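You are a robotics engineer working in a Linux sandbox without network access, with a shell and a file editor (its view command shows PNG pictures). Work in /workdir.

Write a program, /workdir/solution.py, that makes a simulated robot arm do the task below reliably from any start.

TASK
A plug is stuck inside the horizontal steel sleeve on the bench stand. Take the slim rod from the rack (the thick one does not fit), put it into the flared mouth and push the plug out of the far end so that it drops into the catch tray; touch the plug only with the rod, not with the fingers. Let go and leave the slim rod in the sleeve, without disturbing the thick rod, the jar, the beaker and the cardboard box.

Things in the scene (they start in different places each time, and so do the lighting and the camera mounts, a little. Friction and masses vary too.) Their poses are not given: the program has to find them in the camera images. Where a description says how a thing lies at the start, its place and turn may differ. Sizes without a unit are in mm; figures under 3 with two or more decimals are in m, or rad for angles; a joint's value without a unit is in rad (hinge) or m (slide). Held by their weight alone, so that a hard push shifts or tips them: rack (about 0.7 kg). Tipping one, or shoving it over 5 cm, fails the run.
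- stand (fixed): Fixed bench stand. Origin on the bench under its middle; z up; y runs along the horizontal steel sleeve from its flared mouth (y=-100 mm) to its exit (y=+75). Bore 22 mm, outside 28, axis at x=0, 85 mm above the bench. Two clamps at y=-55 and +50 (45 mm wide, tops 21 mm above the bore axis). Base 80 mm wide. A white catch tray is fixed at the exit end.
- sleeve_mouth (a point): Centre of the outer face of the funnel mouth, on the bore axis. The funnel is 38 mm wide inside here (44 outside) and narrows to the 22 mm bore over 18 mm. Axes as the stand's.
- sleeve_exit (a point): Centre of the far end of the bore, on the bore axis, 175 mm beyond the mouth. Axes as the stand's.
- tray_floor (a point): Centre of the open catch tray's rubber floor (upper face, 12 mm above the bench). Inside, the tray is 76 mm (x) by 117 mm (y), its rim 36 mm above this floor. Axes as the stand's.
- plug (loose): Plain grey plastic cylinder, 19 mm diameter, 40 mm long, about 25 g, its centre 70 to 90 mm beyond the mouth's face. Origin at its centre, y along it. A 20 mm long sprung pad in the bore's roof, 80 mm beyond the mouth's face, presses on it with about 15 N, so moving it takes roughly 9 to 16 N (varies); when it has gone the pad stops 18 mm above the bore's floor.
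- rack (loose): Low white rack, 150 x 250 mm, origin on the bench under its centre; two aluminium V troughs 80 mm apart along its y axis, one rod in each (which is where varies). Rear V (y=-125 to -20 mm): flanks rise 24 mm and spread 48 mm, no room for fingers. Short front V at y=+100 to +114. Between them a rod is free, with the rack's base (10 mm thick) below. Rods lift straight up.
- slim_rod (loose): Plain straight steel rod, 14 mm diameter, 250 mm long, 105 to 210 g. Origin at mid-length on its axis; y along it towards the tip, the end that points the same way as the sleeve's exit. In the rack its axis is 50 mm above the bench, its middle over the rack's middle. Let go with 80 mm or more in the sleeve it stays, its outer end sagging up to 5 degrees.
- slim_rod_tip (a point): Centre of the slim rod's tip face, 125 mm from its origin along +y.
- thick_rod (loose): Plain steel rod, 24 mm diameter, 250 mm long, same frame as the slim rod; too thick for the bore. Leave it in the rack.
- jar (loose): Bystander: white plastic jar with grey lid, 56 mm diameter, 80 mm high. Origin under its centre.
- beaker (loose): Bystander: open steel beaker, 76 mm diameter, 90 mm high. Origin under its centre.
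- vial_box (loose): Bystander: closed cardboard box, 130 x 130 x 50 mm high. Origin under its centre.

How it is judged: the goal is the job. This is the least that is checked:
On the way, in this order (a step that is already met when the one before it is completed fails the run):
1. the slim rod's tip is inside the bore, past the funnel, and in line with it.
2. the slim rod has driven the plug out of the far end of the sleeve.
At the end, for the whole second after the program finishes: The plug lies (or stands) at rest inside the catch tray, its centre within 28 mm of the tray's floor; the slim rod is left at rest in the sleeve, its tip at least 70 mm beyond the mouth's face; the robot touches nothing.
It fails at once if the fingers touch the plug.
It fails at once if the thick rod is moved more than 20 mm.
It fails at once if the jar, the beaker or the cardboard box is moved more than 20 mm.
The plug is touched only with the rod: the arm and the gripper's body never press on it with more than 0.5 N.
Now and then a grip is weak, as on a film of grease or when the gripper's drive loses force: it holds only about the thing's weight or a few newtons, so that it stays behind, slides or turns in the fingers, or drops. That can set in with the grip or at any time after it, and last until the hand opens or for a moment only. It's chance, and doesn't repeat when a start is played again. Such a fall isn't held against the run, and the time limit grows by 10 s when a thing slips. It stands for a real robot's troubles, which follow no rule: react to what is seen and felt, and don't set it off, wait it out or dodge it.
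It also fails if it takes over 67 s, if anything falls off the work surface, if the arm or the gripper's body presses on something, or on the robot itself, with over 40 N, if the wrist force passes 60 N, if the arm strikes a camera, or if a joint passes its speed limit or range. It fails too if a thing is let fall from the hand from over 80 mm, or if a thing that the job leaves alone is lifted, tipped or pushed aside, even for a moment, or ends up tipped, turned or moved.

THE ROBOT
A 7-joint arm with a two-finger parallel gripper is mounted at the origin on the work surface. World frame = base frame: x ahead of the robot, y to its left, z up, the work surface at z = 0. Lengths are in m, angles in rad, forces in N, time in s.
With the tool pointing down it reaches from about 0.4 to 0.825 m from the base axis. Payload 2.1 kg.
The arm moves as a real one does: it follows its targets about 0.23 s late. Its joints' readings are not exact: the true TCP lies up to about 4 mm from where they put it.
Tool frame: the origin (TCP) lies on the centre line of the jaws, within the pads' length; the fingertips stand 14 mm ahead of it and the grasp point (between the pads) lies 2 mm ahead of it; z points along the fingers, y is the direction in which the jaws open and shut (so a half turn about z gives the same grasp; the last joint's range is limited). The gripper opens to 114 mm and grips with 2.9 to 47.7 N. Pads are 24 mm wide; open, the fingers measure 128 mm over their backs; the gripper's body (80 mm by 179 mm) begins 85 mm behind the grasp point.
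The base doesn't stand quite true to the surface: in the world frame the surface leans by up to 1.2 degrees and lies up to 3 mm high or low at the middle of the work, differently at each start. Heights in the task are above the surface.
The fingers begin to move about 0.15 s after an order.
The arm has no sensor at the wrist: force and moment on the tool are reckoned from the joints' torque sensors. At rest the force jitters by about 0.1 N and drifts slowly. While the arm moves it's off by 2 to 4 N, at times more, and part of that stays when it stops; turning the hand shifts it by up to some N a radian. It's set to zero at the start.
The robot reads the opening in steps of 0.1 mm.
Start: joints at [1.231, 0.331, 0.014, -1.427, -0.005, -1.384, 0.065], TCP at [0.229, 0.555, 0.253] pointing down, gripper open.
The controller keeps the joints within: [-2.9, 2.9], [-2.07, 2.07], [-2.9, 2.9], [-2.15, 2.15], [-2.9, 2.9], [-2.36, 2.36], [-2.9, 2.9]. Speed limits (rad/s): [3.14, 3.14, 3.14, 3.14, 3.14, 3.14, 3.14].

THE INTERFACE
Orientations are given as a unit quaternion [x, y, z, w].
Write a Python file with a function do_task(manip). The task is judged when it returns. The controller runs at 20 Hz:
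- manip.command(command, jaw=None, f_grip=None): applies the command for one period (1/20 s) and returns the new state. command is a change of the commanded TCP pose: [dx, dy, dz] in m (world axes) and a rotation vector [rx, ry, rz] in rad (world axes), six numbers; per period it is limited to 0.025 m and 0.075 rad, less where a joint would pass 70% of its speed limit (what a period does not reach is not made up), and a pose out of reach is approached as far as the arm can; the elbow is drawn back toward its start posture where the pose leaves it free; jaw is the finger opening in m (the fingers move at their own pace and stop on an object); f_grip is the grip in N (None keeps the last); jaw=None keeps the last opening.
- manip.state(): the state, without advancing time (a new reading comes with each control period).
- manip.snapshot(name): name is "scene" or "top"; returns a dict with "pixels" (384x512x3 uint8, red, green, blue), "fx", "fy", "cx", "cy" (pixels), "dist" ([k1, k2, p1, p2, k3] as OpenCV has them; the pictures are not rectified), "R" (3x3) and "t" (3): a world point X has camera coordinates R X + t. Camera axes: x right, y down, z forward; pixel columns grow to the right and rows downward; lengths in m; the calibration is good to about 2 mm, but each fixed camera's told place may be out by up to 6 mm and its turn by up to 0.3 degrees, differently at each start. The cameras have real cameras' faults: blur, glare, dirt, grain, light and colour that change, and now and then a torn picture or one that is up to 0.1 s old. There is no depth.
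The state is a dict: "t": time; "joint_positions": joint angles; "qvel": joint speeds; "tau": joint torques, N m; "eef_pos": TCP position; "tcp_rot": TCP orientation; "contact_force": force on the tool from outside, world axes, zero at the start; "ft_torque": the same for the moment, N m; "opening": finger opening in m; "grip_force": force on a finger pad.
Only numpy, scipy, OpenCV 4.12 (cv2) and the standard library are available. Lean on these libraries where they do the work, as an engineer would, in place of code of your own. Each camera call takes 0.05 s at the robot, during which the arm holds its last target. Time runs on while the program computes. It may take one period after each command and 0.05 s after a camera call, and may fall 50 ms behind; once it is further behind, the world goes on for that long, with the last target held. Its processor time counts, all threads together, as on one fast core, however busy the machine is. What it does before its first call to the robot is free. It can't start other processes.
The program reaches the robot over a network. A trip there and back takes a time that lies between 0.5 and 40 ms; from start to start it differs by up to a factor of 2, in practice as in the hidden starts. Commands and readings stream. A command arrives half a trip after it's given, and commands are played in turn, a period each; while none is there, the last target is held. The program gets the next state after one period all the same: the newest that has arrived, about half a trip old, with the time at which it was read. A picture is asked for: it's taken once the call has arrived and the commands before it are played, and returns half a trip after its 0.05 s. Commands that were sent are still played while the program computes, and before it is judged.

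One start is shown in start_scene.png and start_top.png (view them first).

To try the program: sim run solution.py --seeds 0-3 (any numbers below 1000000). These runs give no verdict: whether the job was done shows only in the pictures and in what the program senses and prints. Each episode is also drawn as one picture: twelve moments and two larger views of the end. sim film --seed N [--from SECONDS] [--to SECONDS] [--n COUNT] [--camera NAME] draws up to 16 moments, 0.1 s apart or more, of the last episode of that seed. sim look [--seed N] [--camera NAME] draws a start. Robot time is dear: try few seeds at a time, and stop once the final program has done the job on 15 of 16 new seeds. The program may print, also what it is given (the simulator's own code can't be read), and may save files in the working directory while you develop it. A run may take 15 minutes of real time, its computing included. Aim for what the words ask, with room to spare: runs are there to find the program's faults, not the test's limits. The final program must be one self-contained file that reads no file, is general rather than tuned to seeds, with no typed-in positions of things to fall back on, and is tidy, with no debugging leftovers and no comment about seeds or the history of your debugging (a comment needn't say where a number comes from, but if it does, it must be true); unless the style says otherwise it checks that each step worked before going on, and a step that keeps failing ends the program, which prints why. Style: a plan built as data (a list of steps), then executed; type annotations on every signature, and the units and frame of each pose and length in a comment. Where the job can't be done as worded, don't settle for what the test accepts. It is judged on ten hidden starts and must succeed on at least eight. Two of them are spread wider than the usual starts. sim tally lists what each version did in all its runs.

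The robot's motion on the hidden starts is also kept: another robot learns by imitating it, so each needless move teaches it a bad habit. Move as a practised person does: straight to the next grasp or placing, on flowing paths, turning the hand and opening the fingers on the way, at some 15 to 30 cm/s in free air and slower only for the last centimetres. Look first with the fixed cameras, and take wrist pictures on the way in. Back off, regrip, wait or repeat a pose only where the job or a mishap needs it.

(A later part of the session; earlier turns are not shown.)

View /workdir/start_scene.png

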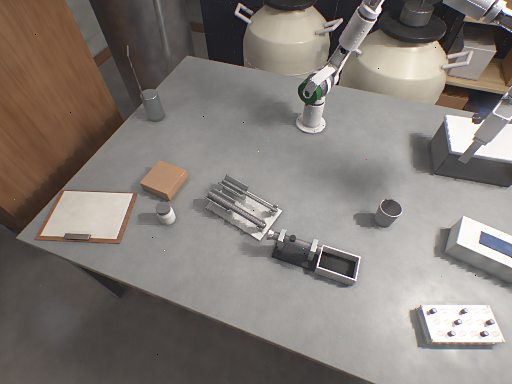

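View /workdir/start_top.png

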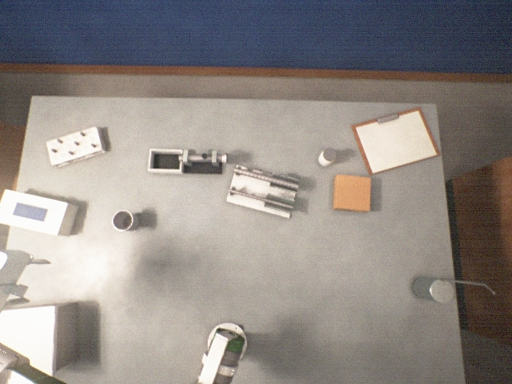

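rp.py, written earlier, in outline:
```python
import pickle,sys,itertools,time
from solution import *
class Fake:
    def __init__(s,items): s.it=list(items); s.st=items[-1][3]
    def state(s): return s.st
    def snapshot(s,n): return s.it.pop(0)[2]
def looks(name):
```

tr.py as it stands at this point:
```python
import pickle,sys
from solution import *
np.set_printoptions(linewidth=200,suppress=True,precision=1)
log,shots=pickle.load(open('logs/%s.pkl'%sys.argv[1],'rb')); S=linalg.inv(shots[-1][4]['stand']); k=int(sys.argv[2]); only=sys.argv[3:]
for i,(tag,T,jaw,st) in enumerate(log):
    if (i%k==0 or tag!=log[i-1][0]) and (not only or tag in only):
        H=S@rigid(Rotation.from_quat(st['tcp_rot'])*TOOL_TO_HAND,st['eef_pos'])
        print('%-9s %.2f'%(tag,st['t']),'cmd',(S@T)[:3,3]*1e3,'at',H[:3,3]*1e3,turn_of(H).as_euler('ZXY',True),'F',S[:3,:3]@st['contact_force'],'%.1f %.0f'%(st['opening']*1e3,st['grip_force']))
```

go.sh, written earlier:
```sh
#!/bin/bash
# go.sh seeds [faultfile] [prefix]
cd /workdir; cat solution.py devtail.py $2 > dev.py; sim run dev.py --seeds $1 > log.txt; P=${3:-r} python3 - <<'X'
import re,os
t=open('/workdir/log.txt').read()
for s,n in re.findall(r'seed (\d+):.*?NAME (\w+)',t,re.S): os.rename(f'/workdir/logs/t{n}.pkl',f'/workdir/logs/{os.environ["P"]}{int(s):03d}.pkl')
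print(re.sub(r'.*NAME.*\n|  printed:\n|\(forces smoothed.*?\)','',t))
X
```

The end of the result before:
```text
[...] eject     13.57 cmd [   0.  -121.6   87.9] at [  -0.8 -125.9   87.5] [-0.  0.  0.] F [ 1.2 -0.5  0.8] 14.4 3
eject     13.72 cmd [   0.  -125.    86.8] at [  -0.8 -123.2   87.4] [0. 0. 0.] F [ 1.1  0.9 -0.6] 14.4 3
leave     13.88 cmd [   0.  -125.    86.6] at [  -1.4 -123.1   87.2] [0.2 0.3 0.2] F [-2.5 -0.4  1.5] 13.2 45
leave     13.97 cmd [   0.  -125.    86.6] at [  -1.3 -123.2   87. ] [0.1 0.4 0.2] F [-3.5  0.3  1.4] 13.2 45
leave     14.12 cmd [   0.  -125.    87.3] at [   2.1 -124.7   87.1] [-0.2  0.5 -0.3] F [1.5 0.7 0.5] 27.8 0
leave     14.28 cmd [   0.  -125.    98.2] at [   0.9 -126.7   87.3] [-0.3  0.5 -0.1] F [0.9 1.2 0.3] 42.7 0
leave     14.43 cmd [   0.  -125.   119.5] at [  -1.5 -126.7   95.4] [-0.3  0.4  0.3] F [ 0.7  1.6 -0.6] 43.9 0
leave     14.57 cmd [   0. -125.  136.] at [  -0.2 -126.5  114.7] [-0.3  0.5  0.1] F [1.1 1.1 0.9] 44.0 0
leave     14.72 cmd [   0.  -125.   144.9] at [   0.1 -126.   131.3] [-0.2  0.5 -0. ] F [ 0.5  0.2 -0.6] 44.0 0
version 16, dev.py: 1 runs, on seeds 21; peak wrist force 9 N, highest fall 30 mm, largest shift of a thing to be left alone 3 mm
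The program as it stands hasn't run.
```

```bash
cd /workdir && export OMP_NUM_THREADS=1 OPENBLAS_NUM_THREADS=1; cat > bias.py <<'X'
from rp import *
for name in sys.argv[1:]:
    log,shots=pickle.load(open('logs/%s.pkl'%name,'rb')); S=linalg.inv(shots[-1][4]['stand'])
    o=name+' '
    m=Fake([s for s in shots if s[0]=='survey']); job=Job(Arm(m),Cameras(m)); survey(job)
    o+='moved %-18s'%((shots[-1][4]['stand']-job.stand)[:3,3]*1e3)
    for tag in('grasp','regrip','seat','eject'):
        idx=[i for i,l in enumerate(log) if l[0]==tag]
        if not idx: continue
        idx=[i for k,i in enumerate(idx) if i-k==idx[0]]
        e=idx[-1]; 
        b=e-5 if tag in('grasp','regrip') else idx[0]+5
        R=log[e][1][:3,:3]; F=lambda i:np.mean([log[j][3]['contact_force'] for j in(i,i+1)],0)@R
        dp=(np.array(log[e+1][3]['eef_pos'])-log[b][3]['eef_pos'])@R*1e3
        o+=' | %s dF %5.1f %5.1f'%(tag,*(F(e)-F(b-1))[::2])+(' dx %4.1f'%dp[0] if tag in('grasp','regrip') else '')
    print(o)
X
python3 bias.py r005 r006 r007 r008 r009 r010 r011 r012 r013 r014 a015 b016 b017 c000 c020 c022 d018 d023 e021
```

```text
r005 moved [ 3.3  0.9 -2.4]   | grasp dF  -3.7   6.1 dx -2.0 | regrip dF  -2.9   0.8 dx -0.4 | seat dF   1.1   0.3 | eject dF  -0.3   3.8
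r006 moved [ 2.1  2.4 -2.9]   | grasp dF  -4.6   6.4 dx -1.3 | regrip dF  -1.1  -0.7 dx  0.9 | seat dF  -0.3   0.3 | eject dF   0.9  -0.6
r007 moved [ 7.2 -0.3  0.3]   | grasp dF   0.3   4.5 dx -0.3 | regrip dF  -0.3   0.6 dx -1.7 | seat dF  -1.5   1.7 | eject dF  -3.3   4.9
r008 moved [ 1.   5.1 -3.1]   | grasp dF  -2.3   7.4 dx -2.3 | regrip dF  -1.6   1.5 dx  0.1 | seat dF  -0.0  -0.9 | eject dF   2.3  -3.4
r009 moved [ 0.6 -3.2 -6.1]   | grasp dF  -1.3   3.9 dx -1.6 | regrip dF   0.6   0.2 dx -2.0 | seat dF   0.9   0.5 | eject dF  -0.9  -1.3
r010 moved [ 4.3 -2.3 -2.1]   | grasp dF  -1.2   3.7 dx -1.0 | regrip dF   0.5  -0.5 dx  0.4 | seat dF  -0.7  -2.9 | eject dF  -0.3   0.0
r011 moved [ 6.9  1.7 -3.2]   | grasp dF   0.1   0.5 dx -0.3 | regrip dF   0.3  -0.2 dx -0.6 | seat dF   0.9   1.0 | eject dF  -0.7   1.0
r012 moved [ 1.5 -1.  -3.4]   | grasp dF   1.2   3.6 dx  0.7 | regrip dF   0.1   1.1 dx -0.9 | seat dF   0.0  -0.2 | eject dF  -1.9  -0.9
r013 moved [ 2.2 -1.8 -3.8]   | grasp dF  -0.1   4.1 dx  0.1 | regrip dF  -0.8   0.5 dx  0.3 | seat dF   0.0  -2.6 | eject dF  -0.5  -0.1
r014 moved [ 2.2 -3.8 -3.1]   | grasp dF   0.1   0.9 dx  0.7 | regrip dF   0.5   0.5 dx -0.5 | seat dF   0.6  -1.9 | eject dF  -0.0  -2.5
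a015 moved [ 2.8 -1.  -3.6]   | grasp dF   1.9   2.6 dx  1.5 | regrip dF  -0.4   0.5 dx -1.3 | seat dF  -0.4   2.3 | eject dF  -0.6  -0.1
b016 moved [ 2.5  0.1 -0.4]   | grasp dF   1.2   1.4 dx  1.0 | regrip dF   0.4   0.1 dx -1.1 | seat dF   0.2  -1.6 | eject dF  -3.3  18.9
b017 moved [ 3.8 -2.9  0.2]   | grasp dF   0.3   2.0 dx -1.4 | regrip dF   0.4   0.0 dx -0.9 | seat dF   0.5   1.2 | eject dF  -0.2  -1.9
c000 moved [ 2.8  2.  -3.6]   | grasp dF  -0.1   2.6 dx -0.1 | regrip dF  -0.4   0.6 dx -1.4 | seat dF   0.3   0.5 | eject dF  -0.4  -2.0
c020 moved [1.3 2.2 0.4]      | grasp dF   0.3   3.8 dx  0.1 | regrip dF   0.5   0.3 dx -0.2 | seat dF   1.1  -0.2 | eject dF   0.4  -2.1
c022 moved [ 5.6 -0.8 -2.1]   | grasp dF   1.5   0.5 dx  1.7 | regrip dF   1.3   0.4 dx -1.6 | seat dF   2.5  -3.6 | eject dF   0.3  -0.2
d018 moved [ 0.6 -1.6 -0.8]   | grasp dF  -0.2   4.1 dx -1.4 | regrip dF   1.7   1.3 dx  0.9 | seat dF  -1.3   8.1 | eject dF  -2.6  -2.7
d023 moved [ 2.   1.6 -1.4]   | grasp dF   1.0   2.8 dx  1.0 | regrip dF  -0.3   0.2 dx  0.7 | seat dF   0.4   0.2 | eject dF  -1.8  -2.1
e021 moved [ 2.3  0.2 -1.4]   | grasp dF  -2.1   3.7 dx -1.1 | regrip dF  -0.8   2.0 dx -0.3 | seat dF  -5.5   2.0 | eject dF  -1.1   0.4
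```

```bash
cd /workdir && cat > f_slack.py <<'X'
def _FAULT(p,tag,c,jaw,f):
    # fingers only just around the rod from the start of a step until the hand next opens
    if tag==_TAG and not p.fs.get('over'): p.fs['on']=True
    if p.fs.get('on') and jaw: p.fs['on']=False; p.fs['over']=True
    return (c,.0147,2.9) if p.fs.get('on') else (c,jaw,f)
X
(cat f_slack.py; echo "_TAG='eject'") > f.py; ./go.sh 19 f.py g; python3 tr.py g019 5 regrip eject leave find_rod renew_grip | cut -c1-140; sim tally | tail -2
```

```text
seed 19: ran (19.19 s, 1.18 s of it while the program computed)
  peaks : {'wrist_N': 7.41, 'joint_speed': 0.22}
    the rod has slid back 92 mm in the fingers
    eject: the plug isn't out: the rod is only 84 mm deep
    done
seed 19 drawn, picture: /workdir/pics/film_50_19.png
1 run

regrip    9.83 cmd [  -0.  -139.    86.5] at [   0.3 -138.    86.5] [-0.3 -0.3  0. ] F [ 1.5 -0.4 -2.4] 13.1 45
regrip    10.08 cmd [  -0.  -139.    86.5] at [  -0.7 -129.9   86.3] [ 0.4  1.1 -0.1] F [ 0.2  3.5 -2.9] 25.7 0
regrip    10.33 cmd [  -0.  -155.6   82.4] at [  -0.6 -138.6   85. ] [ 0.3  0.9 -0.1] F [-0.4  0.8 -1.7] 28.0 0
regrip    10.58 cmd [   0.  -190.7   77.8] at [  -0.1 -167.2   80. ] [ 0.2  1.8 -0. ] F [ 0.4  1.1 -1.7] 28.0 0
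regrip    10.83 cmd [   0.  -212.5   76.1] at [   0.2 -198.9   76.9] [ 0.1  3.2 -0. ] F [ 0.6  1.7 -1.8] 28.0 0
regrip    11.08 cmd [   0.  -216.1   75.8] at [  -0.  -215.4   75.7] [-0.2  4.1 -0. ] F [ 1.5  0.3 -1.1] 28.0 0
regrip    11.33 cmd [   0.  -216.1   75.8] at [  -1.8 -216.8   75.5] [-0.4  4.3  0.3] F [ 0.7  0.8 -0.7] 13.1 45
eject     11.38 cmd [   0.  -216.1   75.8] at [  -1.5 -216.8   75.4] [-0.1  4.3  0.2] F [ 0.8  1.6 -0.9] 13.9 3
eject     11.58 cmd [   0.  -204.7   81.2] at [  -1.1 -215.    75.6] [-0.2  4.   0.1] F [ 0.3  0.5 -0.6] 14.5 0
eject     11.83 cmd [  -0.  -187.3   88. ] at [  -1.7 -196.8   82.1] [-0.   1.4  0.1] F [ 0.9  0.4 -0.4] 14.7 0
eject     12.08 cmd [   0.  -169.8   88. ] at [  -0.5 -181.4   88.2] [-0.1  0.3 -0.2] F [-0.   0.8 -1. ] 14.7 0
eject     12.33 cmd [  -0.  -152.3   88. ] at [  -0.1 -165.4   88.3] [-0.1  0.  -0.1] F [ 0.7  1.6 -1.4] 14.7 0
eject     12.58 cmd [  -0.  -135.3   88. ] at [  -0.2 -147.5   87.7] [-0.1  0.  -0. ] F [ 0.1 -0.  -1.7] 14.7 0
eject     12.83 cmd [  -0.  -125.2   88. ] at [  -0.4 -132.5   87.5] [-0.  0. -0.] F [-0.1  1.1 -0.6] 14.7 0
eject     13.08 cmd [  -0.  -125.    87.6] at [  -0.4 -124.6   87.5] [-0.  0. -0.] F [-0.2  1.7 -1. ] 14.7 0
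regrip    13.44 cmd [  -0.  -125.    86.6] at [   0.8 -124.1   87.3] [ 0.   0.5 -0.1] F [ 0.6  1.5 -0.5] 14.7 0
regrip    13.54 cmd [  -0.  -125.    86.6] at [   0.8 -124.3   87. ] [ 0.   0.5 -0.1] F [-0.1  1.9 -0.8] 14.7 0
regrip    13.79 cmd [  -0.  -131.    85.4] at [  -0.2 -125.5   85.9] [0.  0.6 0. ] F [-0.8  1.6 -1.5] 27.8 0
regrip    14.04 cmd [   0.  -162.7   80.1] at [  -1.  -140.4   81.2] [0.2 1.1 0.2] F [ 0.3  2.1 -1. ] 28.0 0
regrip    14.29 cmd [   0.  -196.7   77.3] at [  -0.4 -174.    77.8] [0.3 2.3 0.1] F [0.7 1.6 0.1] 28.0 0
regrip    14.54 cmd [   0.  -214.4   76. ] at [  -0.1 -204.8   75.6] [0.  3.5 0.1] F [ 0.4 -0.7 -1.7] 28.0 0
regrip    14.79 cmd [   0.  -216.    75.9] at [  -0.3 -215.4   75.4] [-0.1  4.2  0. ] F [-0.6  0.1 -1.5] 25.0 0
eject     15.04 cmd [   0.  -216.    75.9] at [  -1.1 -216.3   75.4] [-0.1  4.3  0.1] F [-0.   1.3 -2.1] 13.1 45
eject     15.29 cmd [   0.  -201.1   83.8] at [  -1.5 -215.7   76.1] [-0.3  3.2  0.1] F [ 1.2 -0.9 -0.1] 13.1 45
eject     15.54 cmd [   0.  -183.7   88. ] at [  -3.1 -208.4   83.8] [-0.8  0.2  0.4] F [-0.8 -3.4 -0.9] 13.1 45
eject     15.79 cmd [   0.  -166.2   88. ] at [  -2.2 -177.5   88. ] [-0.   0.1  0.1] F [-0.1  0.2 -3.3] 13.1 45
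eject     16.04 cmd [   0.  -148.7   88. ] at [  -1.2 -160.9   87.8] [0.1 0.  0.1] F [-0.7  0.8 -4.2] 13.1 45
eject     16.29 cmd [   0.  -132.6   88. ] at [  -0.6 -143.8   87.5] [-0.  0.  0.] F [-0.6  0.5 -2.6] 13.1 45
eject     16.54 cmd [   0. -124.   88.] at [  -0.1 -130.2   87.8] [ 0.2  0.  -0. ] F [ 0.2  1.5 -2.5] 13.1 45
eject     16.79 cmd [   0.  -125.    86.9] at [  -0.4 -124.7   87.6] [ 0.1  0.  -0. ] F [-0.2  1.1 -2.1] 13.5 17
leave     16.94 cmd [   0.  -125.    86.6] at [   0.1 -124.    87.5] [ 0.1  0.3 -0.1] F [-0.2  0.8 -1.4] 13.5 17
leave     17.14 cmd [   0.  -125.    86.6] at [   2.  -123.8   87.5] [ 0.   0.6 -0.3] F [ 0.4  0.9 -0.7] 21.9 0
leave     17.39 cmd [  -0.  -124.9  104.7] at [  -0.8 -125.    88.2] [-0.   0.5  0.1] F [-1.8  1.7 -1.8] 43.6 0
leave     17.64 cmd [  -0.  -124.7  136.1] at [  -1.1 -124.8  114.5] [0.  0.5 0.1] F [ 0.9  1.4 -0.9] 44.0 0
leave     17.89 cmd [  -0.  -124.6  146.6] at [  -0.1 -124.2  138.6] [ 0.   0.6 -0.1] F [ 0.6  1.5 -1.6] 44.0 0
version 17, dev.py: 1 runs, on seeds 19; peak wrist force 7 N, highest fall 32 mm, largest shift of a thing to be left alone 1 mm
The program as it stands hasn't run.
```

```bash
cd /workdir && (cat f_weak.py; echo "_TAG='seat'") > f.py; ./go.sh 18,23 f.py h; python3 tr.py h023 4 seat renew_grip regrip eject find_rod | cut -c1-140; sim tally | tail -2
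```

```text
seed 18: ran (17.8 s, 0.88 s of it while the program computed)
  peaks : {'wrist_N': 8.24, 'joint_speed': 0.41}
    the rod has slid back 20 mm in the fingers
    eject: the plug isn't out: the rod is only 156 mm deep
    done
seed 23: ran (20.49 s, 1.18 s of it while the program computed)
  peaks : {'wrist_N': 7.4, 'joint_speed': 0.27}
    the rod has slid back 18 mm in the fingers
    seat: the rod is only 65 mm deep
    done
seed 18 drawn, picture: /workdir/pics/film_52_18.png
seed 23 drawn, picture: /workdir/pics/film_52_23.png
2 run

seat      8.33 cmd [  -0.  -241.5   97.9] at [   0.6 -241.4   98.9] [ 0.2 -3.  -0.1] F [-1.2  1.7 -1.6] 13.9 3
seat      8.53 cmd [  -0.  -230.    97.3] at [  -0.3 -239.8   97. ] [-0.1 -3.   0. ] F [ 0.5  2.1 -2.1] 13.9 3
seat      8.73 cmd [   0.  -216.    96.5] at [  -1.  -229.1   94.1] [-0.2 -3.   0.2] F [-0.3  2.5 -2.4] 13.9 3
seat      8.93 cmd [  -0.  -202.    95.8] at [  -0.5 -214.7   94.8] [-0.1 -3.   0.1] F [-1.3  2.1 -2.4] 13.9 3
seat      9.13 cmd [   0.  -188.    95.1] at [  -0.3 -200.4   95. ] [-0.1 -3.   0. ] F [-1.5  1.4 -2.5] 13.9 3
seat      9.33 cmd [   0.  -174.1   94.3] at [  -0.3 -186.5   94.5] [-0.1 -3.  -0. ] F [-1.   1.  -2.6] 13.9 3
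seat      9.53 cmd [  -0.  -160.1   93.6] at [  -0.3 -172.5   93.8] [-0.1 -3.  -0. ] F [-1.1  2.  -1.6] 13.9 3
seat      9.73 cmd [   0.  -147.    92.9] at [  -0.3 -158.6   93. ] [ 0. -3.  0.] F [-1.3  1.8 -2. ] 13.9 3
seat      9.93 cmd [  -0.  -138.3   92.5] at [  -1.7 -155.8   93.6] [-0.4 -3.7  0.1] F [-1.  -2.1 -2.4] 13.9 3
seat      10.13 cmd [  -0.  -131.    92.1] at [  -2.5 -148.1   92.9] [-0.6 -3.7  0.3] F [-0.4 -3.3 -2.1] 13.9 3
seat      10.33 cmd [  -0.  -125.9   91.8] at [  -2.5 -141.2   92.3] [-0.7 -3.7  0.3] F [ 0.2 -4.7 -2.8] 13.9 3
seat      10.53 cmd [  -0.  -138.8   89.9] at [  -2.2 -138.3   92. ] [-0.6 -3.4  0.2] F [-0.8 -2.1 -2. ] 13.9 3
renew_grip 10.83 cmd [  -0.  -139.    86.5] at [  -0.8 -138.5   87.1] [ 0.1 -0.2  0.1] F [-0.9 -1.5 -2.7] 13.9 3
renew_grip 11.03 cmd [  -0.  -138.8   80.1] at [  -0.5 -138.3   84.9] [0.1 1.6 0. ] F [-0.4 -1.4 -1.4] 13.9 3
renew_grip 11.23 cmd [  -0.  -138.6   76.5] at [  -0.1 -138.5   81.6] [ 0.1  6.7 -0.2] F [-1.  -0.2  0.8] 13.9 3
renew_grip 11.43 cmd [  -0.  -138.6   76.5] at [   0.8 -138.7   80.3] [ 0.   9.  -0.3] F [-2.5  0.2  5.6] 14.1 3
renew_grip 11.63 cmd [  -0.  -138.6   76.5] at [   0.7 -138.1   78.3] [ 0.   9.5 -0.2] F [-1.8  0.3  6.4] 14.1 3
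renew_grip 11.83 cmd [  -0.  -138.6   76.5] at [   1.3 -137.5   77.4] [-0.1  9.7 -0.3] F [-1.3  1.6  1.5] 16.0 0
renew_grip 12.03 cmd [  -0.  -140.7   75. ] at [   1.  -130.3   75.3] [-0.  10.  -0.1] F [-0.8  1.7  0.8] 27.8 0
renew_grip 12.23 cmd [   0.  -156.    68.5] at [   0.1 -140.6   72.2] [-0.   9.8  0. ] F [-1.4  2.  -0.4] 28.0 0
renew_grip 12.43 cmd [   0. -165.   67.] at [  -0.7 -157.2   67.9] [-0.2  9.7  0.1] F [-0.4  1.9  0.5] 28.0 0
renew_grip 12.63 cmd [   0.  -165.4   66.9] at [  -1.5 -165.3   66.1] [-0.3  9.7  0.1] F [0.  2.7 0.2] 28.0 0
renew_grip 12.83 cmd [   0.  -165.4   66.9] at [  -1.5 -166.5   65.9] [-0.1  9.6  0.1] F [-1.4  2.1  0.4] 13.1 45
renew_grip 13.03 cmd [   0.  -165.5   69.9] at [  -1.4 -166.4   65.9] [-0.   9.5  0.1] F [-1.2  2.1  0.7] 13.1 45
renew_grip 13.23 cmd [   0.  -166.3   85.1] at [  -1.6 -167.    69.9] [-0.2  6.1  0.4] F [-0.1  0.6  0.6] 13.1 45
seat      13.38 cmd [   0.  -166.4   88.9] at [  -1.7 -167.9   77.7] [-0.3  1.2  0.4] F [-2.4 -0.6 -0.6] 13.1 45
seat      13.43 cmd [   0.  -164.9   88.8] at [  -1.5 -168.    79.9] [-0.2 -0.2  0.4] F [-1.8 -1.  -1.6] 13.1 45
seat      13.63 cmd [   0.  -156.6   88.4] at [  -1.4 -168.    85.2] [-0.2 -2.7  0.2] F [-1.1 -1.1 -2.9] 13.1 45
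seat      13.83 cmd [   0.  -148.2   88. ] at [  -2.7 -165.4   87.7] [-0.8 -3.5  0.4] F [-0.2 -5.1 -2.3] 13.1 45
seat      14.03 cmd [   0.  -141.1   87.6] at [  -2.6 -158.9   88. ] [-0.8 -3.7  0.4] F [-1.1 -6.2 -1.4] 13.1 45
seat      14.23 cmd [   0.  -135.9   87.3] at [  -2.3 -152.8   87.9] [-0.6 -3.7  0.3] F [-1.8 -4.2 -3. ] 13.1 45
seat      14.43 cmd [   0.  -148.9   87.3] at [  -2.1 -145.8   87.4] [-0.4 -3.3  0.3] F [-1.2 -0.8 -1.8] 13.1 45
seat      14.74 cmd [   0.  -149.    81.4] at [  -0.2 -147.5   83.4] [-0.1 -0.4  0. ] F [-2.  -0.1 -3.3] 13.1 45
regrip    14.79 cmd [   0.  -149.    81.4] at [  -0.4 -149.8   83.1] [-0.3 -0.2  0. ] F [ 0.   0.8 -2.3] 13.1 45
regrip    14.94 cmd [   0.  -149.    81.4] at [   0.4 -148.5   82.3] [-0.3  0.4 -0.1] F [ 0.7  1.7 -0.3] 16.0 0
regrip    15.14 cmd [  -0.  -151.9   81.1] at [   1.1 -149.    82.1] [-0.2  0.5 -0.3] F [ 0.7  1.6 -0.7] 27.8 0
regrip    15.34 cmd [  -0.  -174.3   79.1] at [   0.5 -153.6   81.7] [ 0.2  1.  -0.2] F [-1.2  3.3  1.3] 28.0 0
regrip    15.54 cmd [   0.  -200.4   77.1] at [  -2.3 -178.9   77.8] [0.1 1.9 0.2] F [-1.7  2.5 -0.5] 28.0 0
regrip    15.74 cmd [  -0.  -213.9   76.1] at [  -1.5 -204.3   76.3] [-0.3  3.2  0.1] F [-1.6  0.6 -0.3] 28.0 0
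regrip    15.94 cmd [  -0.  -215.5   76. ] at [  -0.8 -213.8   75.6] [-0.2  4.   0. ] F [-1.1  1.1  0.3] 28.0 0
regrip    16.14 cmd [  -0.  -215.5   76. ] at [  -0.6 -214.9   75.5] [0.1 4.3 0. ] F [ 0.7  1.7 -0.3] 13.5 17
eject     16.29 cmd [  -0.  -215.5   76. ] at [  -1.1 -215.    75.5] [0.  4.3 0.1] F [0.5 1.6 0. ] 13.1 45
eject     16.34 cmd [  -0.  -214.    76.1] at [  -1.1 -215.    75.5] [0.  4.3 0.1] F [ 0.4  1.5 -0. ] 13.1 45
eject     16.54 cmd [  -0.  -200.7   83.8] at [  -1.3 -214.5   76.1] [-0.1  3.3  0.4] F [ 0.3  0.1 -0.4] 13.1 45
eject     16.74 cmd [  -0.  -186.7   88. ] at [   0.2 -196.    82.7] [-0.   1.5  0.2] F [-0.2  2.8 -0.4] 13.1 45
eject     16.94 cmd [  -0.  -172.7   88. ] at [  -0.  -182.    86.2] [0.1 0.3 0.1] F [-1.2  2.  -1.4] 13.1 45
eject     17.14 cmd [  -0.  -158.7   88. ] at [  -0.6 -172.7   87.3] [-0.2  0.   0. ] F [-1.8  1.5 -0.6] 13.1 45
eject     17.34 cmd [  -0.  -144.7   88. ] at [  -0.7 -159.4   87.6] [-0.3 -0.1  0. ] F [-0.3  1.  -2.2] 13.1 45
eject     17.54 cmd [  -0.  -131.8   88. ] at [  -0.4 -143.8   87.5] [-0.1 -0.   0. ] F [-0.9  2.3 -2. ] 13.1 45
eject     17.74 cmd [  -0.  -124.6   88. ] at [  -0.4 -131.6   87.6] [-0.  0.  0.] F [-2.6  0.7 -0.7] 13.1 45
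eject     17.94 cmd [  -0. -125.   88.] at [  -0.5 -124.7   87.6] [-0.1  0.   0. ] F [-2.2  1.4 -1.5] 13.1 45
version 18, dev.py: 2 runs, on seeds 18,23; peak wrist force 8 N, highest fall 35 mm, largest shift of a thing to be left alone 2 mm
The program as it stands hasn't run.
```

```bash
cd /workdir && python3 tr.py h018 4 seat renew_grip regrip eject find_rod leave| cut -c1-140 | tail -52
```

View /workdir/pics/film_52_18.png

```text
seat      7.34 cmd [  -0.  -241.5   97.9] at [  -1.  -240.3   97.5] [ 0.2 -2.9 -0. ] F [-0.6 -2.1 -0.7] 13.9 3
seat      7.44 cmd [  -0.  -237.    97.6] at [  -0.7 -240.2   97.5] [ 0.1 -3.  -0. ] F [-0.9 -2.4 -1.1] 13.9 3
seat      7.64 cmd [  -0.  -223.    96.9] at [  -0.2 -236.7   97.1] [-0.3 -3.  -0. ] F [-0.3 -1.7 -1.1] 13.8 3
seat      7.84 cmd [  -0.  -209.    96.2] at [  -0.1 -222.3   96.1] [-0.2 -3.   0. ] F [ 0.7 -1.4 -1.5] 13.8 3
seat      8.04 cmd [  -0.  -195.    95.4] at [  -0.6 -207.7   95.4] [-0.1 -3.   0. ] F [-0.9 -1.6 -1.5] 13.8 3
seat      8.24 cmd [  -0.  -181.    94.7] at [  -0.4 -193.5   95.2] [ 0.1 -3.  -0. ] F [ 0.3 -1.  -0.9] 13.8 3
seat      8.44 cmd [  -0.  -167.1   94. ] at [  -0.4 -179.5   94.2] [-0. -3. -0.] F [ 1.2 -0.9 -2.1] 13.8 3
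seat      8.64 cmd [  -0.  -153.1   93.2] at [  -0.4 -165.6   93.4] [-0.1 -3.   0. ] F [-0.2 -0.7 -1.8] 13.8 3
seat      8.84 cmd [  -0.  -142.1   92.7] at [  -1.9 -159.    93.2] [-0.5 -3.7  0.3] F [ 1.  -5.5 -1.9] 13.8 3
seat      9.04 cmd [  -0.  -133.3   92.2] at [  -1.1 -150.8   92.5] [-0.4 -3.6  0.2] F [ 0.2 -6.8 -2.1] 13.8 3
seat      9.24 cmd [  -0.  -127.6   91.9] at [  -1.  -142.5   92. ] [-0.4 -3.6  0.2] F [ 0.  -6.4 -0.6] 13.8 3
seat      9.44 cmd [   0.  -138.7   91.8] at [  -0.9 -138.5   92. ] [-0.3 -3.6  0.2] F [-0.8 -6.4  1.2] 13.8 3
seat      9.74 cmd [  -0.  -139.    86.5] at [   0.7 -138.2   88.3] [-0.  -0.6  0. ] F [-2.7 -3.5  4.9] 14.1 3
regrip    9.79 cmd [  -0.  -139.    86.5] at [   0.8 -138.2   88.3] [ 0.4 -0.3 -0. ] F [-2.8 -3.   7.6] 13.1 45
regrip    9.94 cmd [  -0.  -139.    86.5] at [   1.3 -137.1   87.5] [-0.1  0.5 -0.2] F [ 0.3 -3.   1.1] 16.1 0
regrip    10.14 cmd [   0.  -145.1   86.5] at [   0.1 -131.8   85.4] [ 0.1  0.9 -0.1] F [-0.  -0.9  0.2] 27.8 0
regrip    10.34 cmd [   0.  -170.1   86.7] at [  -0.1 -146.9   85.4] [ 0.1  1.2 -0. ] F [0.9 0.4 0.5] 28.0 0
regrip    10.54 cmd [   0.  -196.9   86.7] at [  -0.  -173.9   85.9] [0.1 2.1 0. ] F [ 0.8  0.6 -0.6] 28.0 0
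regrip    10.74 cmd [   0.  -212.6   86.7] at [   0.2 -199.9   86.1] [-0.1  3.2 -0. ] F [-0.1 -0.8 -0.7] 28.0 0
regrip    10.94 cmd [   0.  -216.2   86.7] at [   0.1 -214.2   86.3] [-0.3  4.  -0.1] F [ 0.3 -0.8  0.9] 28.0 0
regrip    11.14 cmd [   0.  -216.2   86.7] at [   0.8 -216.3   86.6] [ 0.1  4.3 -0.2] F [ 2.3 -0.9  1.6] 13.5 19
eject     11.29 cmd [   0.  -216.2   86.7] at [   1.  -216.3   86.9] [ 0.1  4.3 -0.2] F [ 1.9 -2.   1.2] 12.7 45
eject     11.34 cmd [   0.  -214.7   86.8] at [   1.  -216.3   86.9] [ 0.1  4.3 -0.2] F [ 2.1 -1.9  1. ] 12.7 45
eject     11.54 cmd [   0.  -200.8   94.6] at [  -0.2 -215.8   88.1] [-0.2  3.2 -0. ] F [ 1.9 -4.8  0.2] 12.7 45
eject     11.74 cmd [   0.  -186.5   98.8] at [  -6.6 -211.3   92.2] [-1.4  0.5  0.9] F [ 1.4 -8.2 -0.8] 12.7 45
eject     11.94 cmd [   0.  -172.5   98.8] at [  -6.5 -200.1   95.6] [-1.5 -0.7  0.9] F [ 1.3 -8.7 -0.2] 12.7 45
eject     12.14 cmd [   0.  -158.5   98.8] at [  -5.9 -184.    96.8] [-1.7 -0.5  0.7] F [ 0.1 -3.6 -0.3] 12.7 45
eject     12.34 cmd [   0.  -144.5   98.8] at [  -3.2 -154.2   98.1] [-0.   0.2  0.2] F [-0.5 -1.4 -0.6] 12.7 45
eject     12.54 cmd [   0.  -132.7   98.8] at [  -1.3 -143.6   98.4] [-0.3  0.1  0.1] F [ 0.7 -0.5 -1.8] 12.7 45
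eject     12.74 cmd [   0.  -125.    98.8] at [  -0.7 -132.5   98.3] [-0.1  0.   0. ] F [ 0.  -2.1 -2.8] 12.7 45
eject     12.94 cmd [   0.  -124.1   98.8] at [  -0.8 -124.    98.2] [0. 0. 0.] F [ 1.4 -1.5 -1.1] 12.7 45
regrip    13.35 cmd [   0.  -124.3   97.4] at [   0.5 -123.7   97.9] [-0.1  0.5 -0.1] F [-0.8 -2.4 -1.4] 12.7 45
regrip    13.55 cmd [   0.  -124.3   97.4] at [   1.1 -124.4   98. ] [ 0.2  0.5 -0.1] F [-0.4 -1.9  0.9] 21.0 0
regrip    13.75 cmd [   0.  -127.6   92.1] at [   0.7 -124.9   97.2] [ 0.   0.5 -0.1] F [-0.5 -1.7  0.5] 27.9 0
regrip    13.95 cmd [  -0.  -140.6   86. ] at [  -0.6 -128.5   89.7] [ 0.1  0.4 -0. ] F [ 0.9 -0.8 -0.2] 28.0 0
regrip    14.15 cmd [  -0.  -144.2   86. ] at [  -0.3 -140.7   86.3] [-0.1  0.1  0. ] F [ 1.5 -1.3  0.6] 28.0 0
regrip    14.35 cmd [  -0.  -144.2   86. ] at [  -0.1 -144.6   85.7] [-0.2  0.  -0. ] F [ 1.  -1.7  0.3] 19.7 0
eject     14.55 cmd [  -0.  -144.2   86. ] at [  -0.9 -144.7   85.7] [ 0.  -0.   0.1] F [ 0.2 -1.1  0.7] 13.1 45
eject     14.75 cmd [  -0.  -136.5   86.4] at [  -0.9 -144.6   85.7] [-0.2 -0.1  0.1] F [ 0.1 -2.1  0.5] 13.1 45
eject     14.95 cmd [  -0.  -128.3   87.4] at [  -1.6 -141.    85.7] [-0.3 -0.4  0.2] F [ 0.3 -3.4  1.7] 13.1 45
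eject     15.15 cmd [  -0.  -122.1   87.9] at [  -2.5 -126.7   85.7] [-0.   0.1  0.2] F [-0.4 -1.8 -0.9] 13.1 45
eject     15.35 cmd [  -0.  -125.    86.8] at [  -2.2 -122.    86.2] [0.2 0.1 0.2] F [ 0.6 -2.  -1.6] 13.1 45
leave     15.50 cmd [  -0.  -125.    86.6] at [  -1.4 -123.    86.1] [0.1 0.3 0.1] F [-0.5 -1.8 -1.2] 13.1 45
leave     15.65 cmd [  -0.  -125.    86.6] at [  -0.1 -124.1   86.2] [-0.3  0.4 -0. ] F [-0.2 -0.9  1.2] 16.0 0
leave     15.85 cmd [   0.  -125.    89.5] at [   1.4 -125.7   86.2] [-0.4  0.5 -0.2] F [-0.4 -0.7  1.7] 40.2 0
leave     16.05 cmd [   0.  -124.9  112.4] at [  -0.6 -126.6   92.3] [-0.3  0.5  0.1] F [ 0.5 -0.3  0.3] 43.9 0
leave     16.25 cmd [   0.  -124.8  136. ] at [   0.3 -126.1  115.7] [-0.3  0.5 -0. ] F [-0.  -1.2  0.7] 44.0 0
leave     16.45 cmd [   0.  -124.7  146.2] at [   0.3 -125.7  135.7] [-0.2  0.5 -0.1] F [-0.7 -1.9 -0.4] 44.0 0
```

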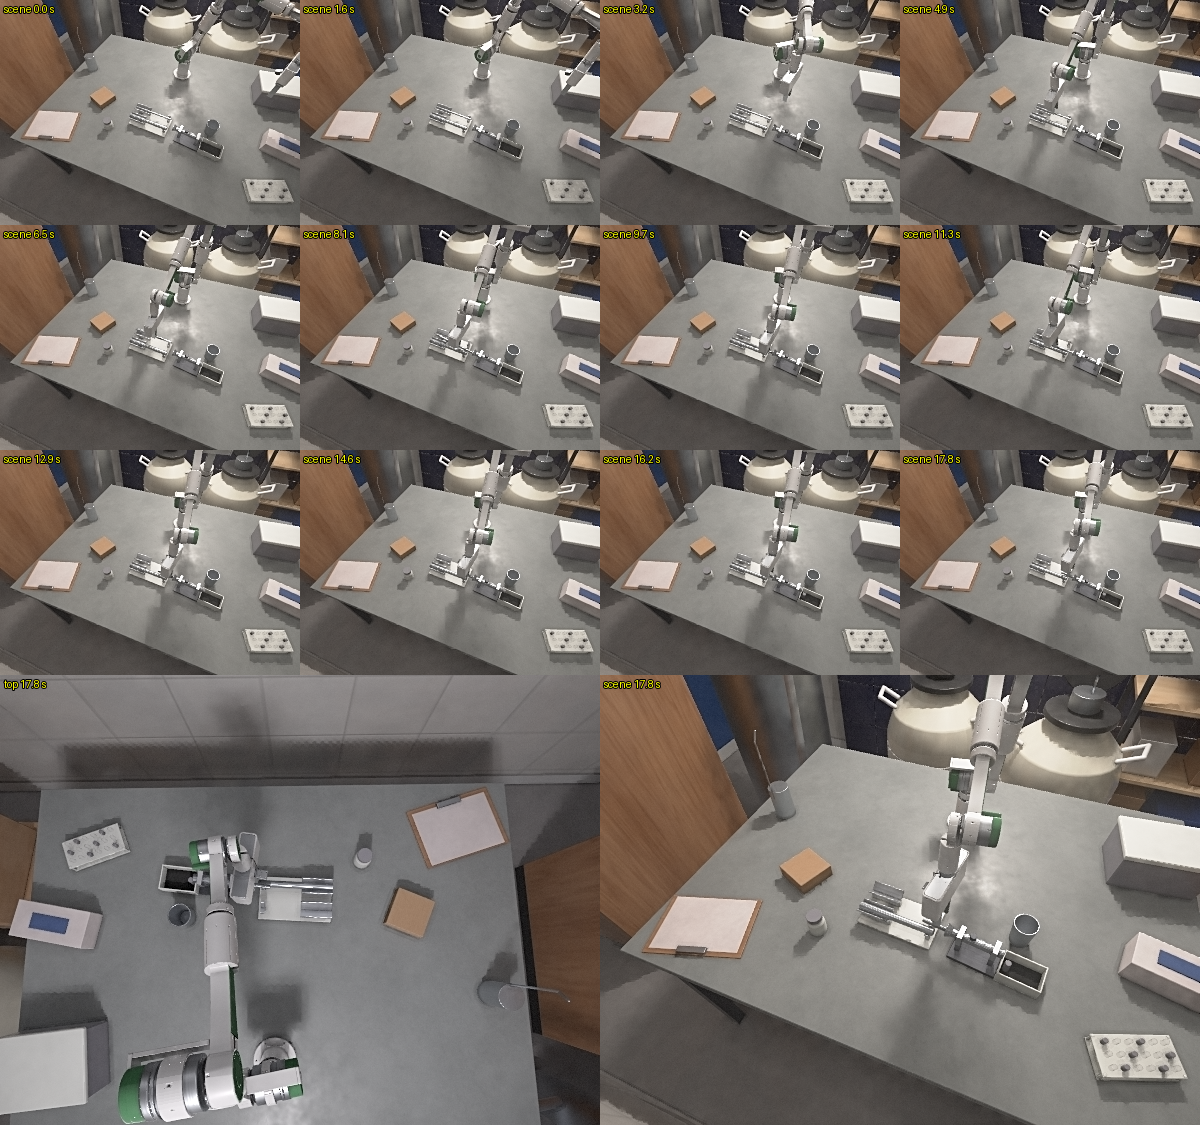

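```bash
cd /workdir && (cat f_drop.py; echo "_TAG='carry';_AT=3") > f.py; ./go.sh 1 f.py i; (cat f_drop.py; echo "_TAG='carry';_AT=16") > f.py; ./go.sh 3 f.py i; sim tally | tail -3
```

```text
seed 1: ran (23.01 s, 1.28 s of it while the program computed)
  peaks : {'wrist_N': 7.23, 'joint_speed': 0.27}
    carry: the rod has left the fingers
    done
seed 1 drawn, picture: /workdir/pics/film_53_1.png
1 run

seed 3: ran (12.67 s, 1.12 s of it while the program computed)
  peaks : {'wrist_N': 4.14, 'joint_speed': 0.3}
    carry: the rod has left the fingers
    find the rod: the rod isn't to be seen from here
    find the rod: the rod isn't to be seen from here
    find the rod: the rod isn't to be seen from here
    find the rod: the rod isn't to be seen from here
    giving up: 'find the rod' has failed 4 times
seed 3 drawn, picture: /workdir/pics/film_54_3.png
1 run

version 19, dev.py: 1 runs, on seeds 1; peak wrist force 7 N, highest fall 30 mm, largest shift of a thing to be left alone 0 mm
version 20, dev.py: 1 runs, on seeds 3; peak wrist force 4 N, highest fall 49 mm, largest shift of a thing to be left alone 2 mm
The program as it stands hasn't run.
```

View /workdir/pics/film_54_3.png

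```bash
cd /workdir && python3 tr.py i003 4 carry find_rod | cut -c1-140; cat t6.py
```

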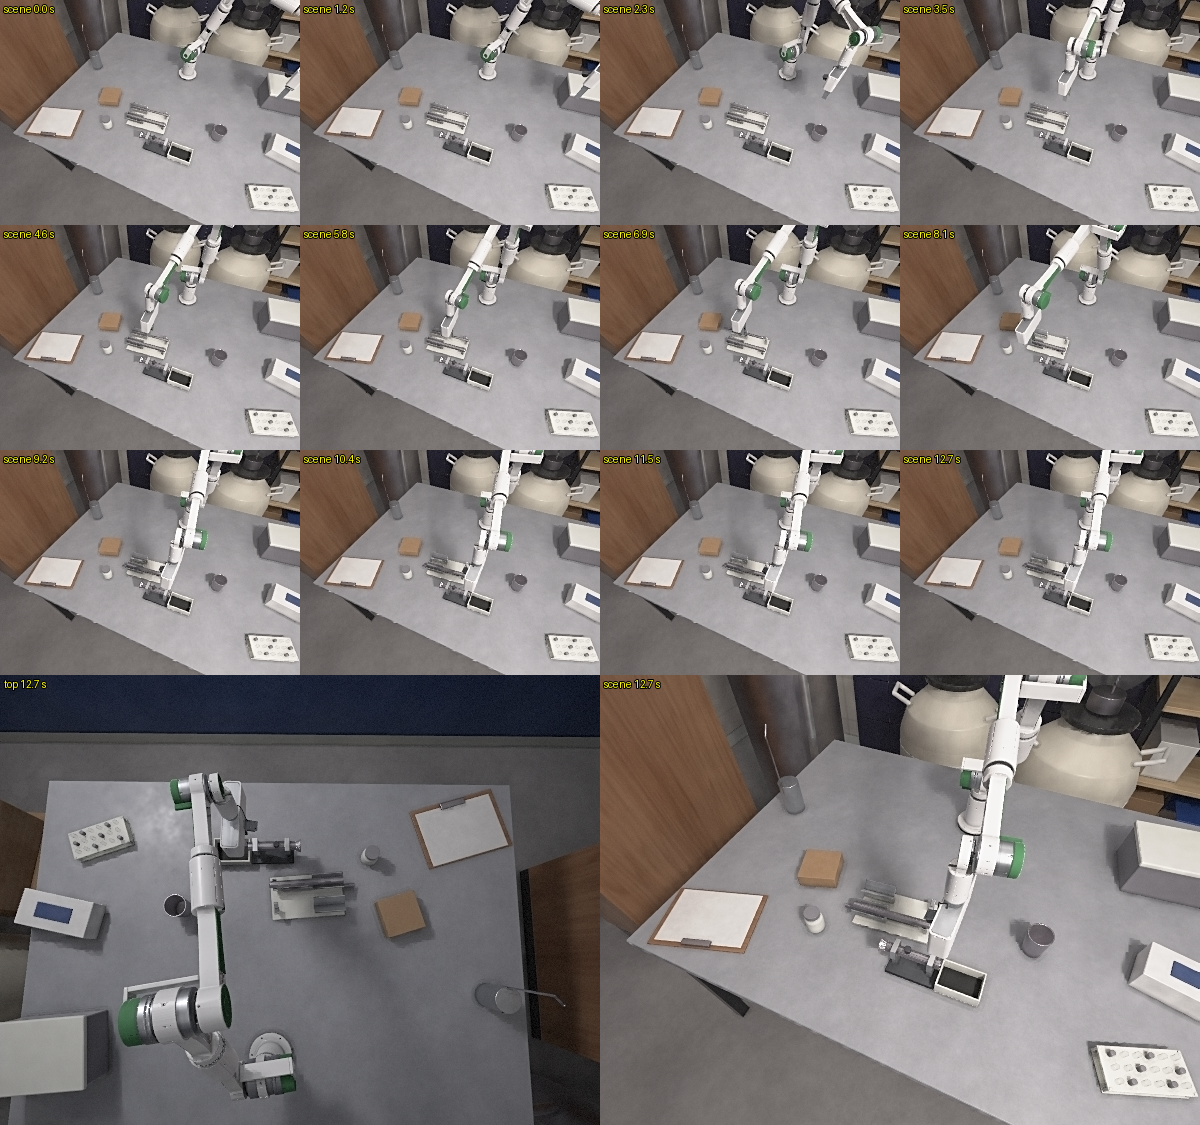

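```text
carry     5.98 cmd [-196.  -121.5   55. ] at [-195.1 -121.5   54.1] [ 3.9 -0.  -0.1] F [0.6 0.  0.4] 13.1 45
carry     6.03 cmd [-196.  -121.5   55.8] at [-195.  -121.5   54.1] [ 3.9 -0.  -0.1] F [ 0.8  0.2 -0.2] 13.1 45
carry     6.23 cmd [-195.9 -121.4   73. ] at [-198.1 -121.3   57.4] [3.7 0.1 0.3] F [-0.2 -0.7 -2.1] 13.1 45
carry     6.43 cmd [-193.5 -122.8  111.4] at [-202.1 -120.8   77.8] [3.2 0.3 0.8] F [-1.3 -1.2 -3.3] 13.1 45
carry     6.63 cmd [-167.5 -138.7  138.8] at [-192.6 -125.6  112.8] [3.2 0.2 0.7] F [-1.9  1.2 -2.9] 13.1 45
carry     6.83 cmd [-130.8 -161.1  140.6] at [-164.8 -142.   135.5] [ 2.7 -0.2  0.3] F [-2.6 -0.4 -3.2] 13.1 45
carry     7.03 cmd [ -94.1 -183.7  140.6] at [-129.  -163.8  141.3] [ 2.3 -0.7  0.1] F [-0.9 -0.7 -0.9] 21.7 0
carry     7.23 cmd [ -57.3 -206.2  140.6] at [ -91.5 -186.5  142.4] [ 1.7 -1.2 -0.1] F [-0.2 -1.6 -2.1] 7.3 0
find_rod  7.33 cmd [ -38.9 -217.5  140.5] at [ -73.1 -197.7  142.5] [ 1.4 -1.5 -0.1] F [-1.9 -0.7 -0.7] 0.9 0
find_rod  7.43 cmd [ -38.9 -217.5  143.5] at [ -56.8 -208.1  142.5] [ 1.1 -1.8 -0.1] F [-0.8 -1.2 -2.2] 0.4 0
find_rod  7.63 cmd [ -38.5 -214.3  167. ] at [ -44.5 -217.6  149.5] [ 0.8 -1.9  0. ] F [-0.6 -0.9 -2. ] 21.6 0
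find_rod  7.83 cmd [ -35.  -183.7  193.3] at [ -40.1 -210.1  170. ] [ 0.9 -2.   0.3] F [ 0.3 -1.1 -2. ] 27.9 0
find_rod  8.03 cmd [ -30.1 -140.3  194.8] at [ -34.1 -176.9  189.4] [ 0.9 -1.9  0. ] F [-0.4 -1.2 -0.9] 28.0 0
find_rod  8.23 cmd [-25.1 -96.7 194.7] at [ -26.7 -134.1  195.5] [ 0.9 -1.7 -0.3] F [-0.6 -0.8 -1.5] 28.0 0
find_rod  8.43 cmd [-20.2 -53.  194.6] at [-21.6 -88.9 196. ] [ 0.9 -1.4 -0.2] F [-1.  -0.2 -1.4] 28.0 0
find_rod  8.63 cmd [-15.2  -9.4 194.4] at [-17.3 -45.4 195.7] [ 0.7 -1.1 -0.2] F [-1.2 -0.7 -1.4] 28.0 0
find_rod  8.83 cmd [-10.6  31.2 194.3] at [-14.6  -2.  196. ] [ 0.5 -0.7 -0.1] F [-0.5 -0.3 -1.5] 28.0 0
find_rod  9.03 cmd [ -7.5  58.9 194.3] at [-10.5  35.8 196.9] [ 0.3 -0.4 -0.2] F [-0.8 -0.  -1.5] 28.0 0
find_rod  9.23 cmd [ -5.9  72.7 194.2] at [ -7.9  59.7 194.9] [ 0.1 -0.2 -0. ] F [-1.  -0.6 -0.8] 28.0 0
find_rod  9.43 cmd [ -5.7  74.5 194.2] at [ -6.6  70.8 194. ] [-0.  -0.2  0.1] F [-1.1 -0.4 -1.7] 28.0 0
from rp import *
from multiprocessing import Pool
def one(a):
  n,k=a
  L=[l for l in looks(n) if l[0]=='find_rod']; tag,V,arm,j=L[k]
  ev=RodEvidence(V,arm.hand,arm.opening,j['stand']); rel=Relief(j['stand'],j['rack'],j['side']); t=time.time()
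  T,r=ev.search(rel,L[0][2].hand[:2,3]); t=time.time()-t; tr=j['rack']@pose(j['side']*TROUGH_X,0,TROUGH_Z)
  sh,rt,lead=ev.near(tr,np.arange(-60,61,3)*MM,np.zeros(1),np.zeros(1))
  print(n,'%.2fs'%t,T[:3,3]*1e3,'%.0f %.0f'%(yaw_of(T)/DEG,T[2,1]/DEG),'%.2f'%r,ev.rate(np.zeros((1,5)),T).ravel()*100,'trough %.2f %.0f'%(rt,sh[1,3]*1e3))
  return evimg(ev,np.r_[L[0][2].hand[:2,3],.03],[(T,(0,255,0))])
with Pool(4) as p: R=p.map(one,[(n.split(':')[0],int((n+':0').split(':')[1])) for n in sys.argv[1:]])
cv2.imwrite('z.png',np.vstack(R))
```

```bash
cd /workdir && export OMP_NUM_THREADS=1 OPENBLAS_NUM_THREADS=1; sed -i "s/T,r=ev.search(rel,L\[0\]\[2\].hand\[:2,3\])/T,r=ev.search(rel,L[0][2].hand[:2,3] if 0 else LOST(n),j['rack']@pose(-j['side']*TROUGH_X))/; s/np.r_\[L\[0\]\[2\].hand\[:2,3\],.03\]/np.r_[T[:2,3] if r>.15 else j['rack'][:2,3],.03]/; s/^def one(a):/def LOST(n):\n  log,_=pickle.load(open('logs\/%s.pkl'%n,'rb')); return [l for l in log if l[0]=='find_rod'][0][1][:2,3]\ndef one(a):/" t6.py; sed -i "s/print(n,/print(n,'rack-frame',(linalg.inv(j['rack'])@T)[:3,3]*1e3,j['side'],/" t6.py; python3 t6.py i003 i003:1 i001
```

View /workdir/z.png

```text
i003 rack-frame [151.9 134.  113.7] -1 0.38s [666.9  32.8 109.4] -175 0 -0.02 [ 0.  -1.8] trough -0.61 60
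i001 rack-frame [-38.3   3.1  54.2] -1 0.53s [ 455.  -128.4   49.9] -21 1 0.30 [ 7.1 29. ] trough 0.29 0
i003 rack-frame [143.6 164.5  87.1] -1 0.39s [656.   62.5  82.8] -172 14 -0.01 [ 2.2 -2. ] trough -0.62 60
```

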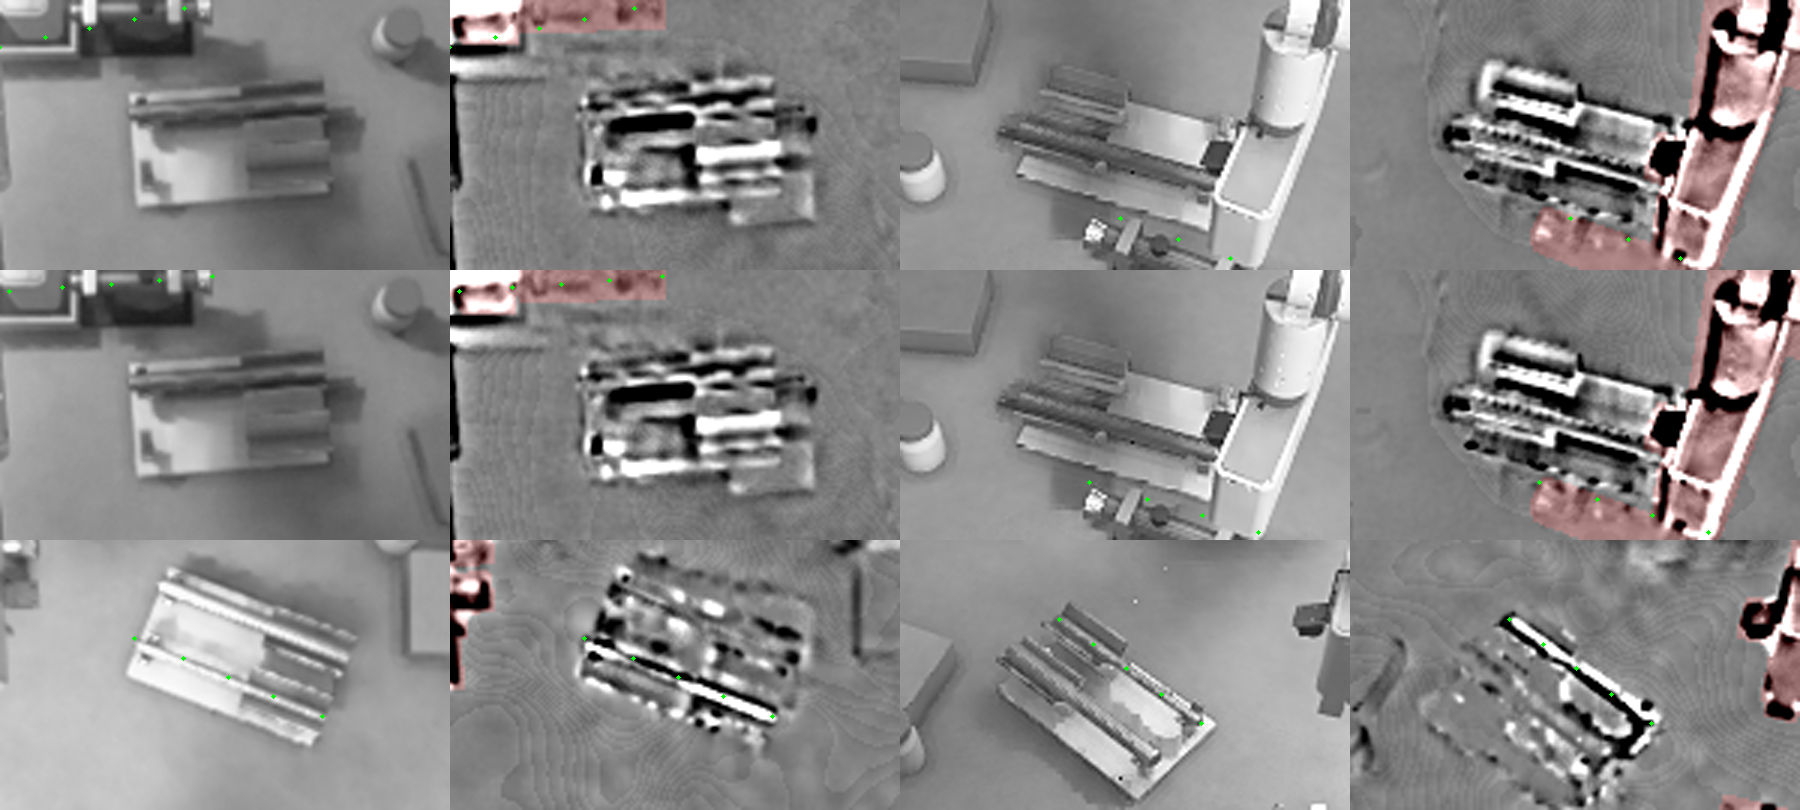

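```bash
cd /workdir && export OMP_NUM_THREADS=1 OPENBLAS_NUM_THREADS=1; cat > t7.py <<'X'
from rp import *
tag,V,arm,j=[l for l in looks('i003') if l[0]=='find_rod'][0]
o=[]
for v in V:
    u,t=v.project(j['rack'][:3,3]).astype(int); sl=np.s_[t-45:t+45,u-75:u+75]
    o.append(np.hstack([cv2.resize(p[sl].clip(0,255).astype(np.uint8),None,fx=5,fy=5,interpolation=cv2.INTER_CUBIC) for p in(v.backdrop,v.grey)]))
cv2.imwrite('z.png',np.vstack(o))
X
python3 t7.py
```

View /workdir/z.png

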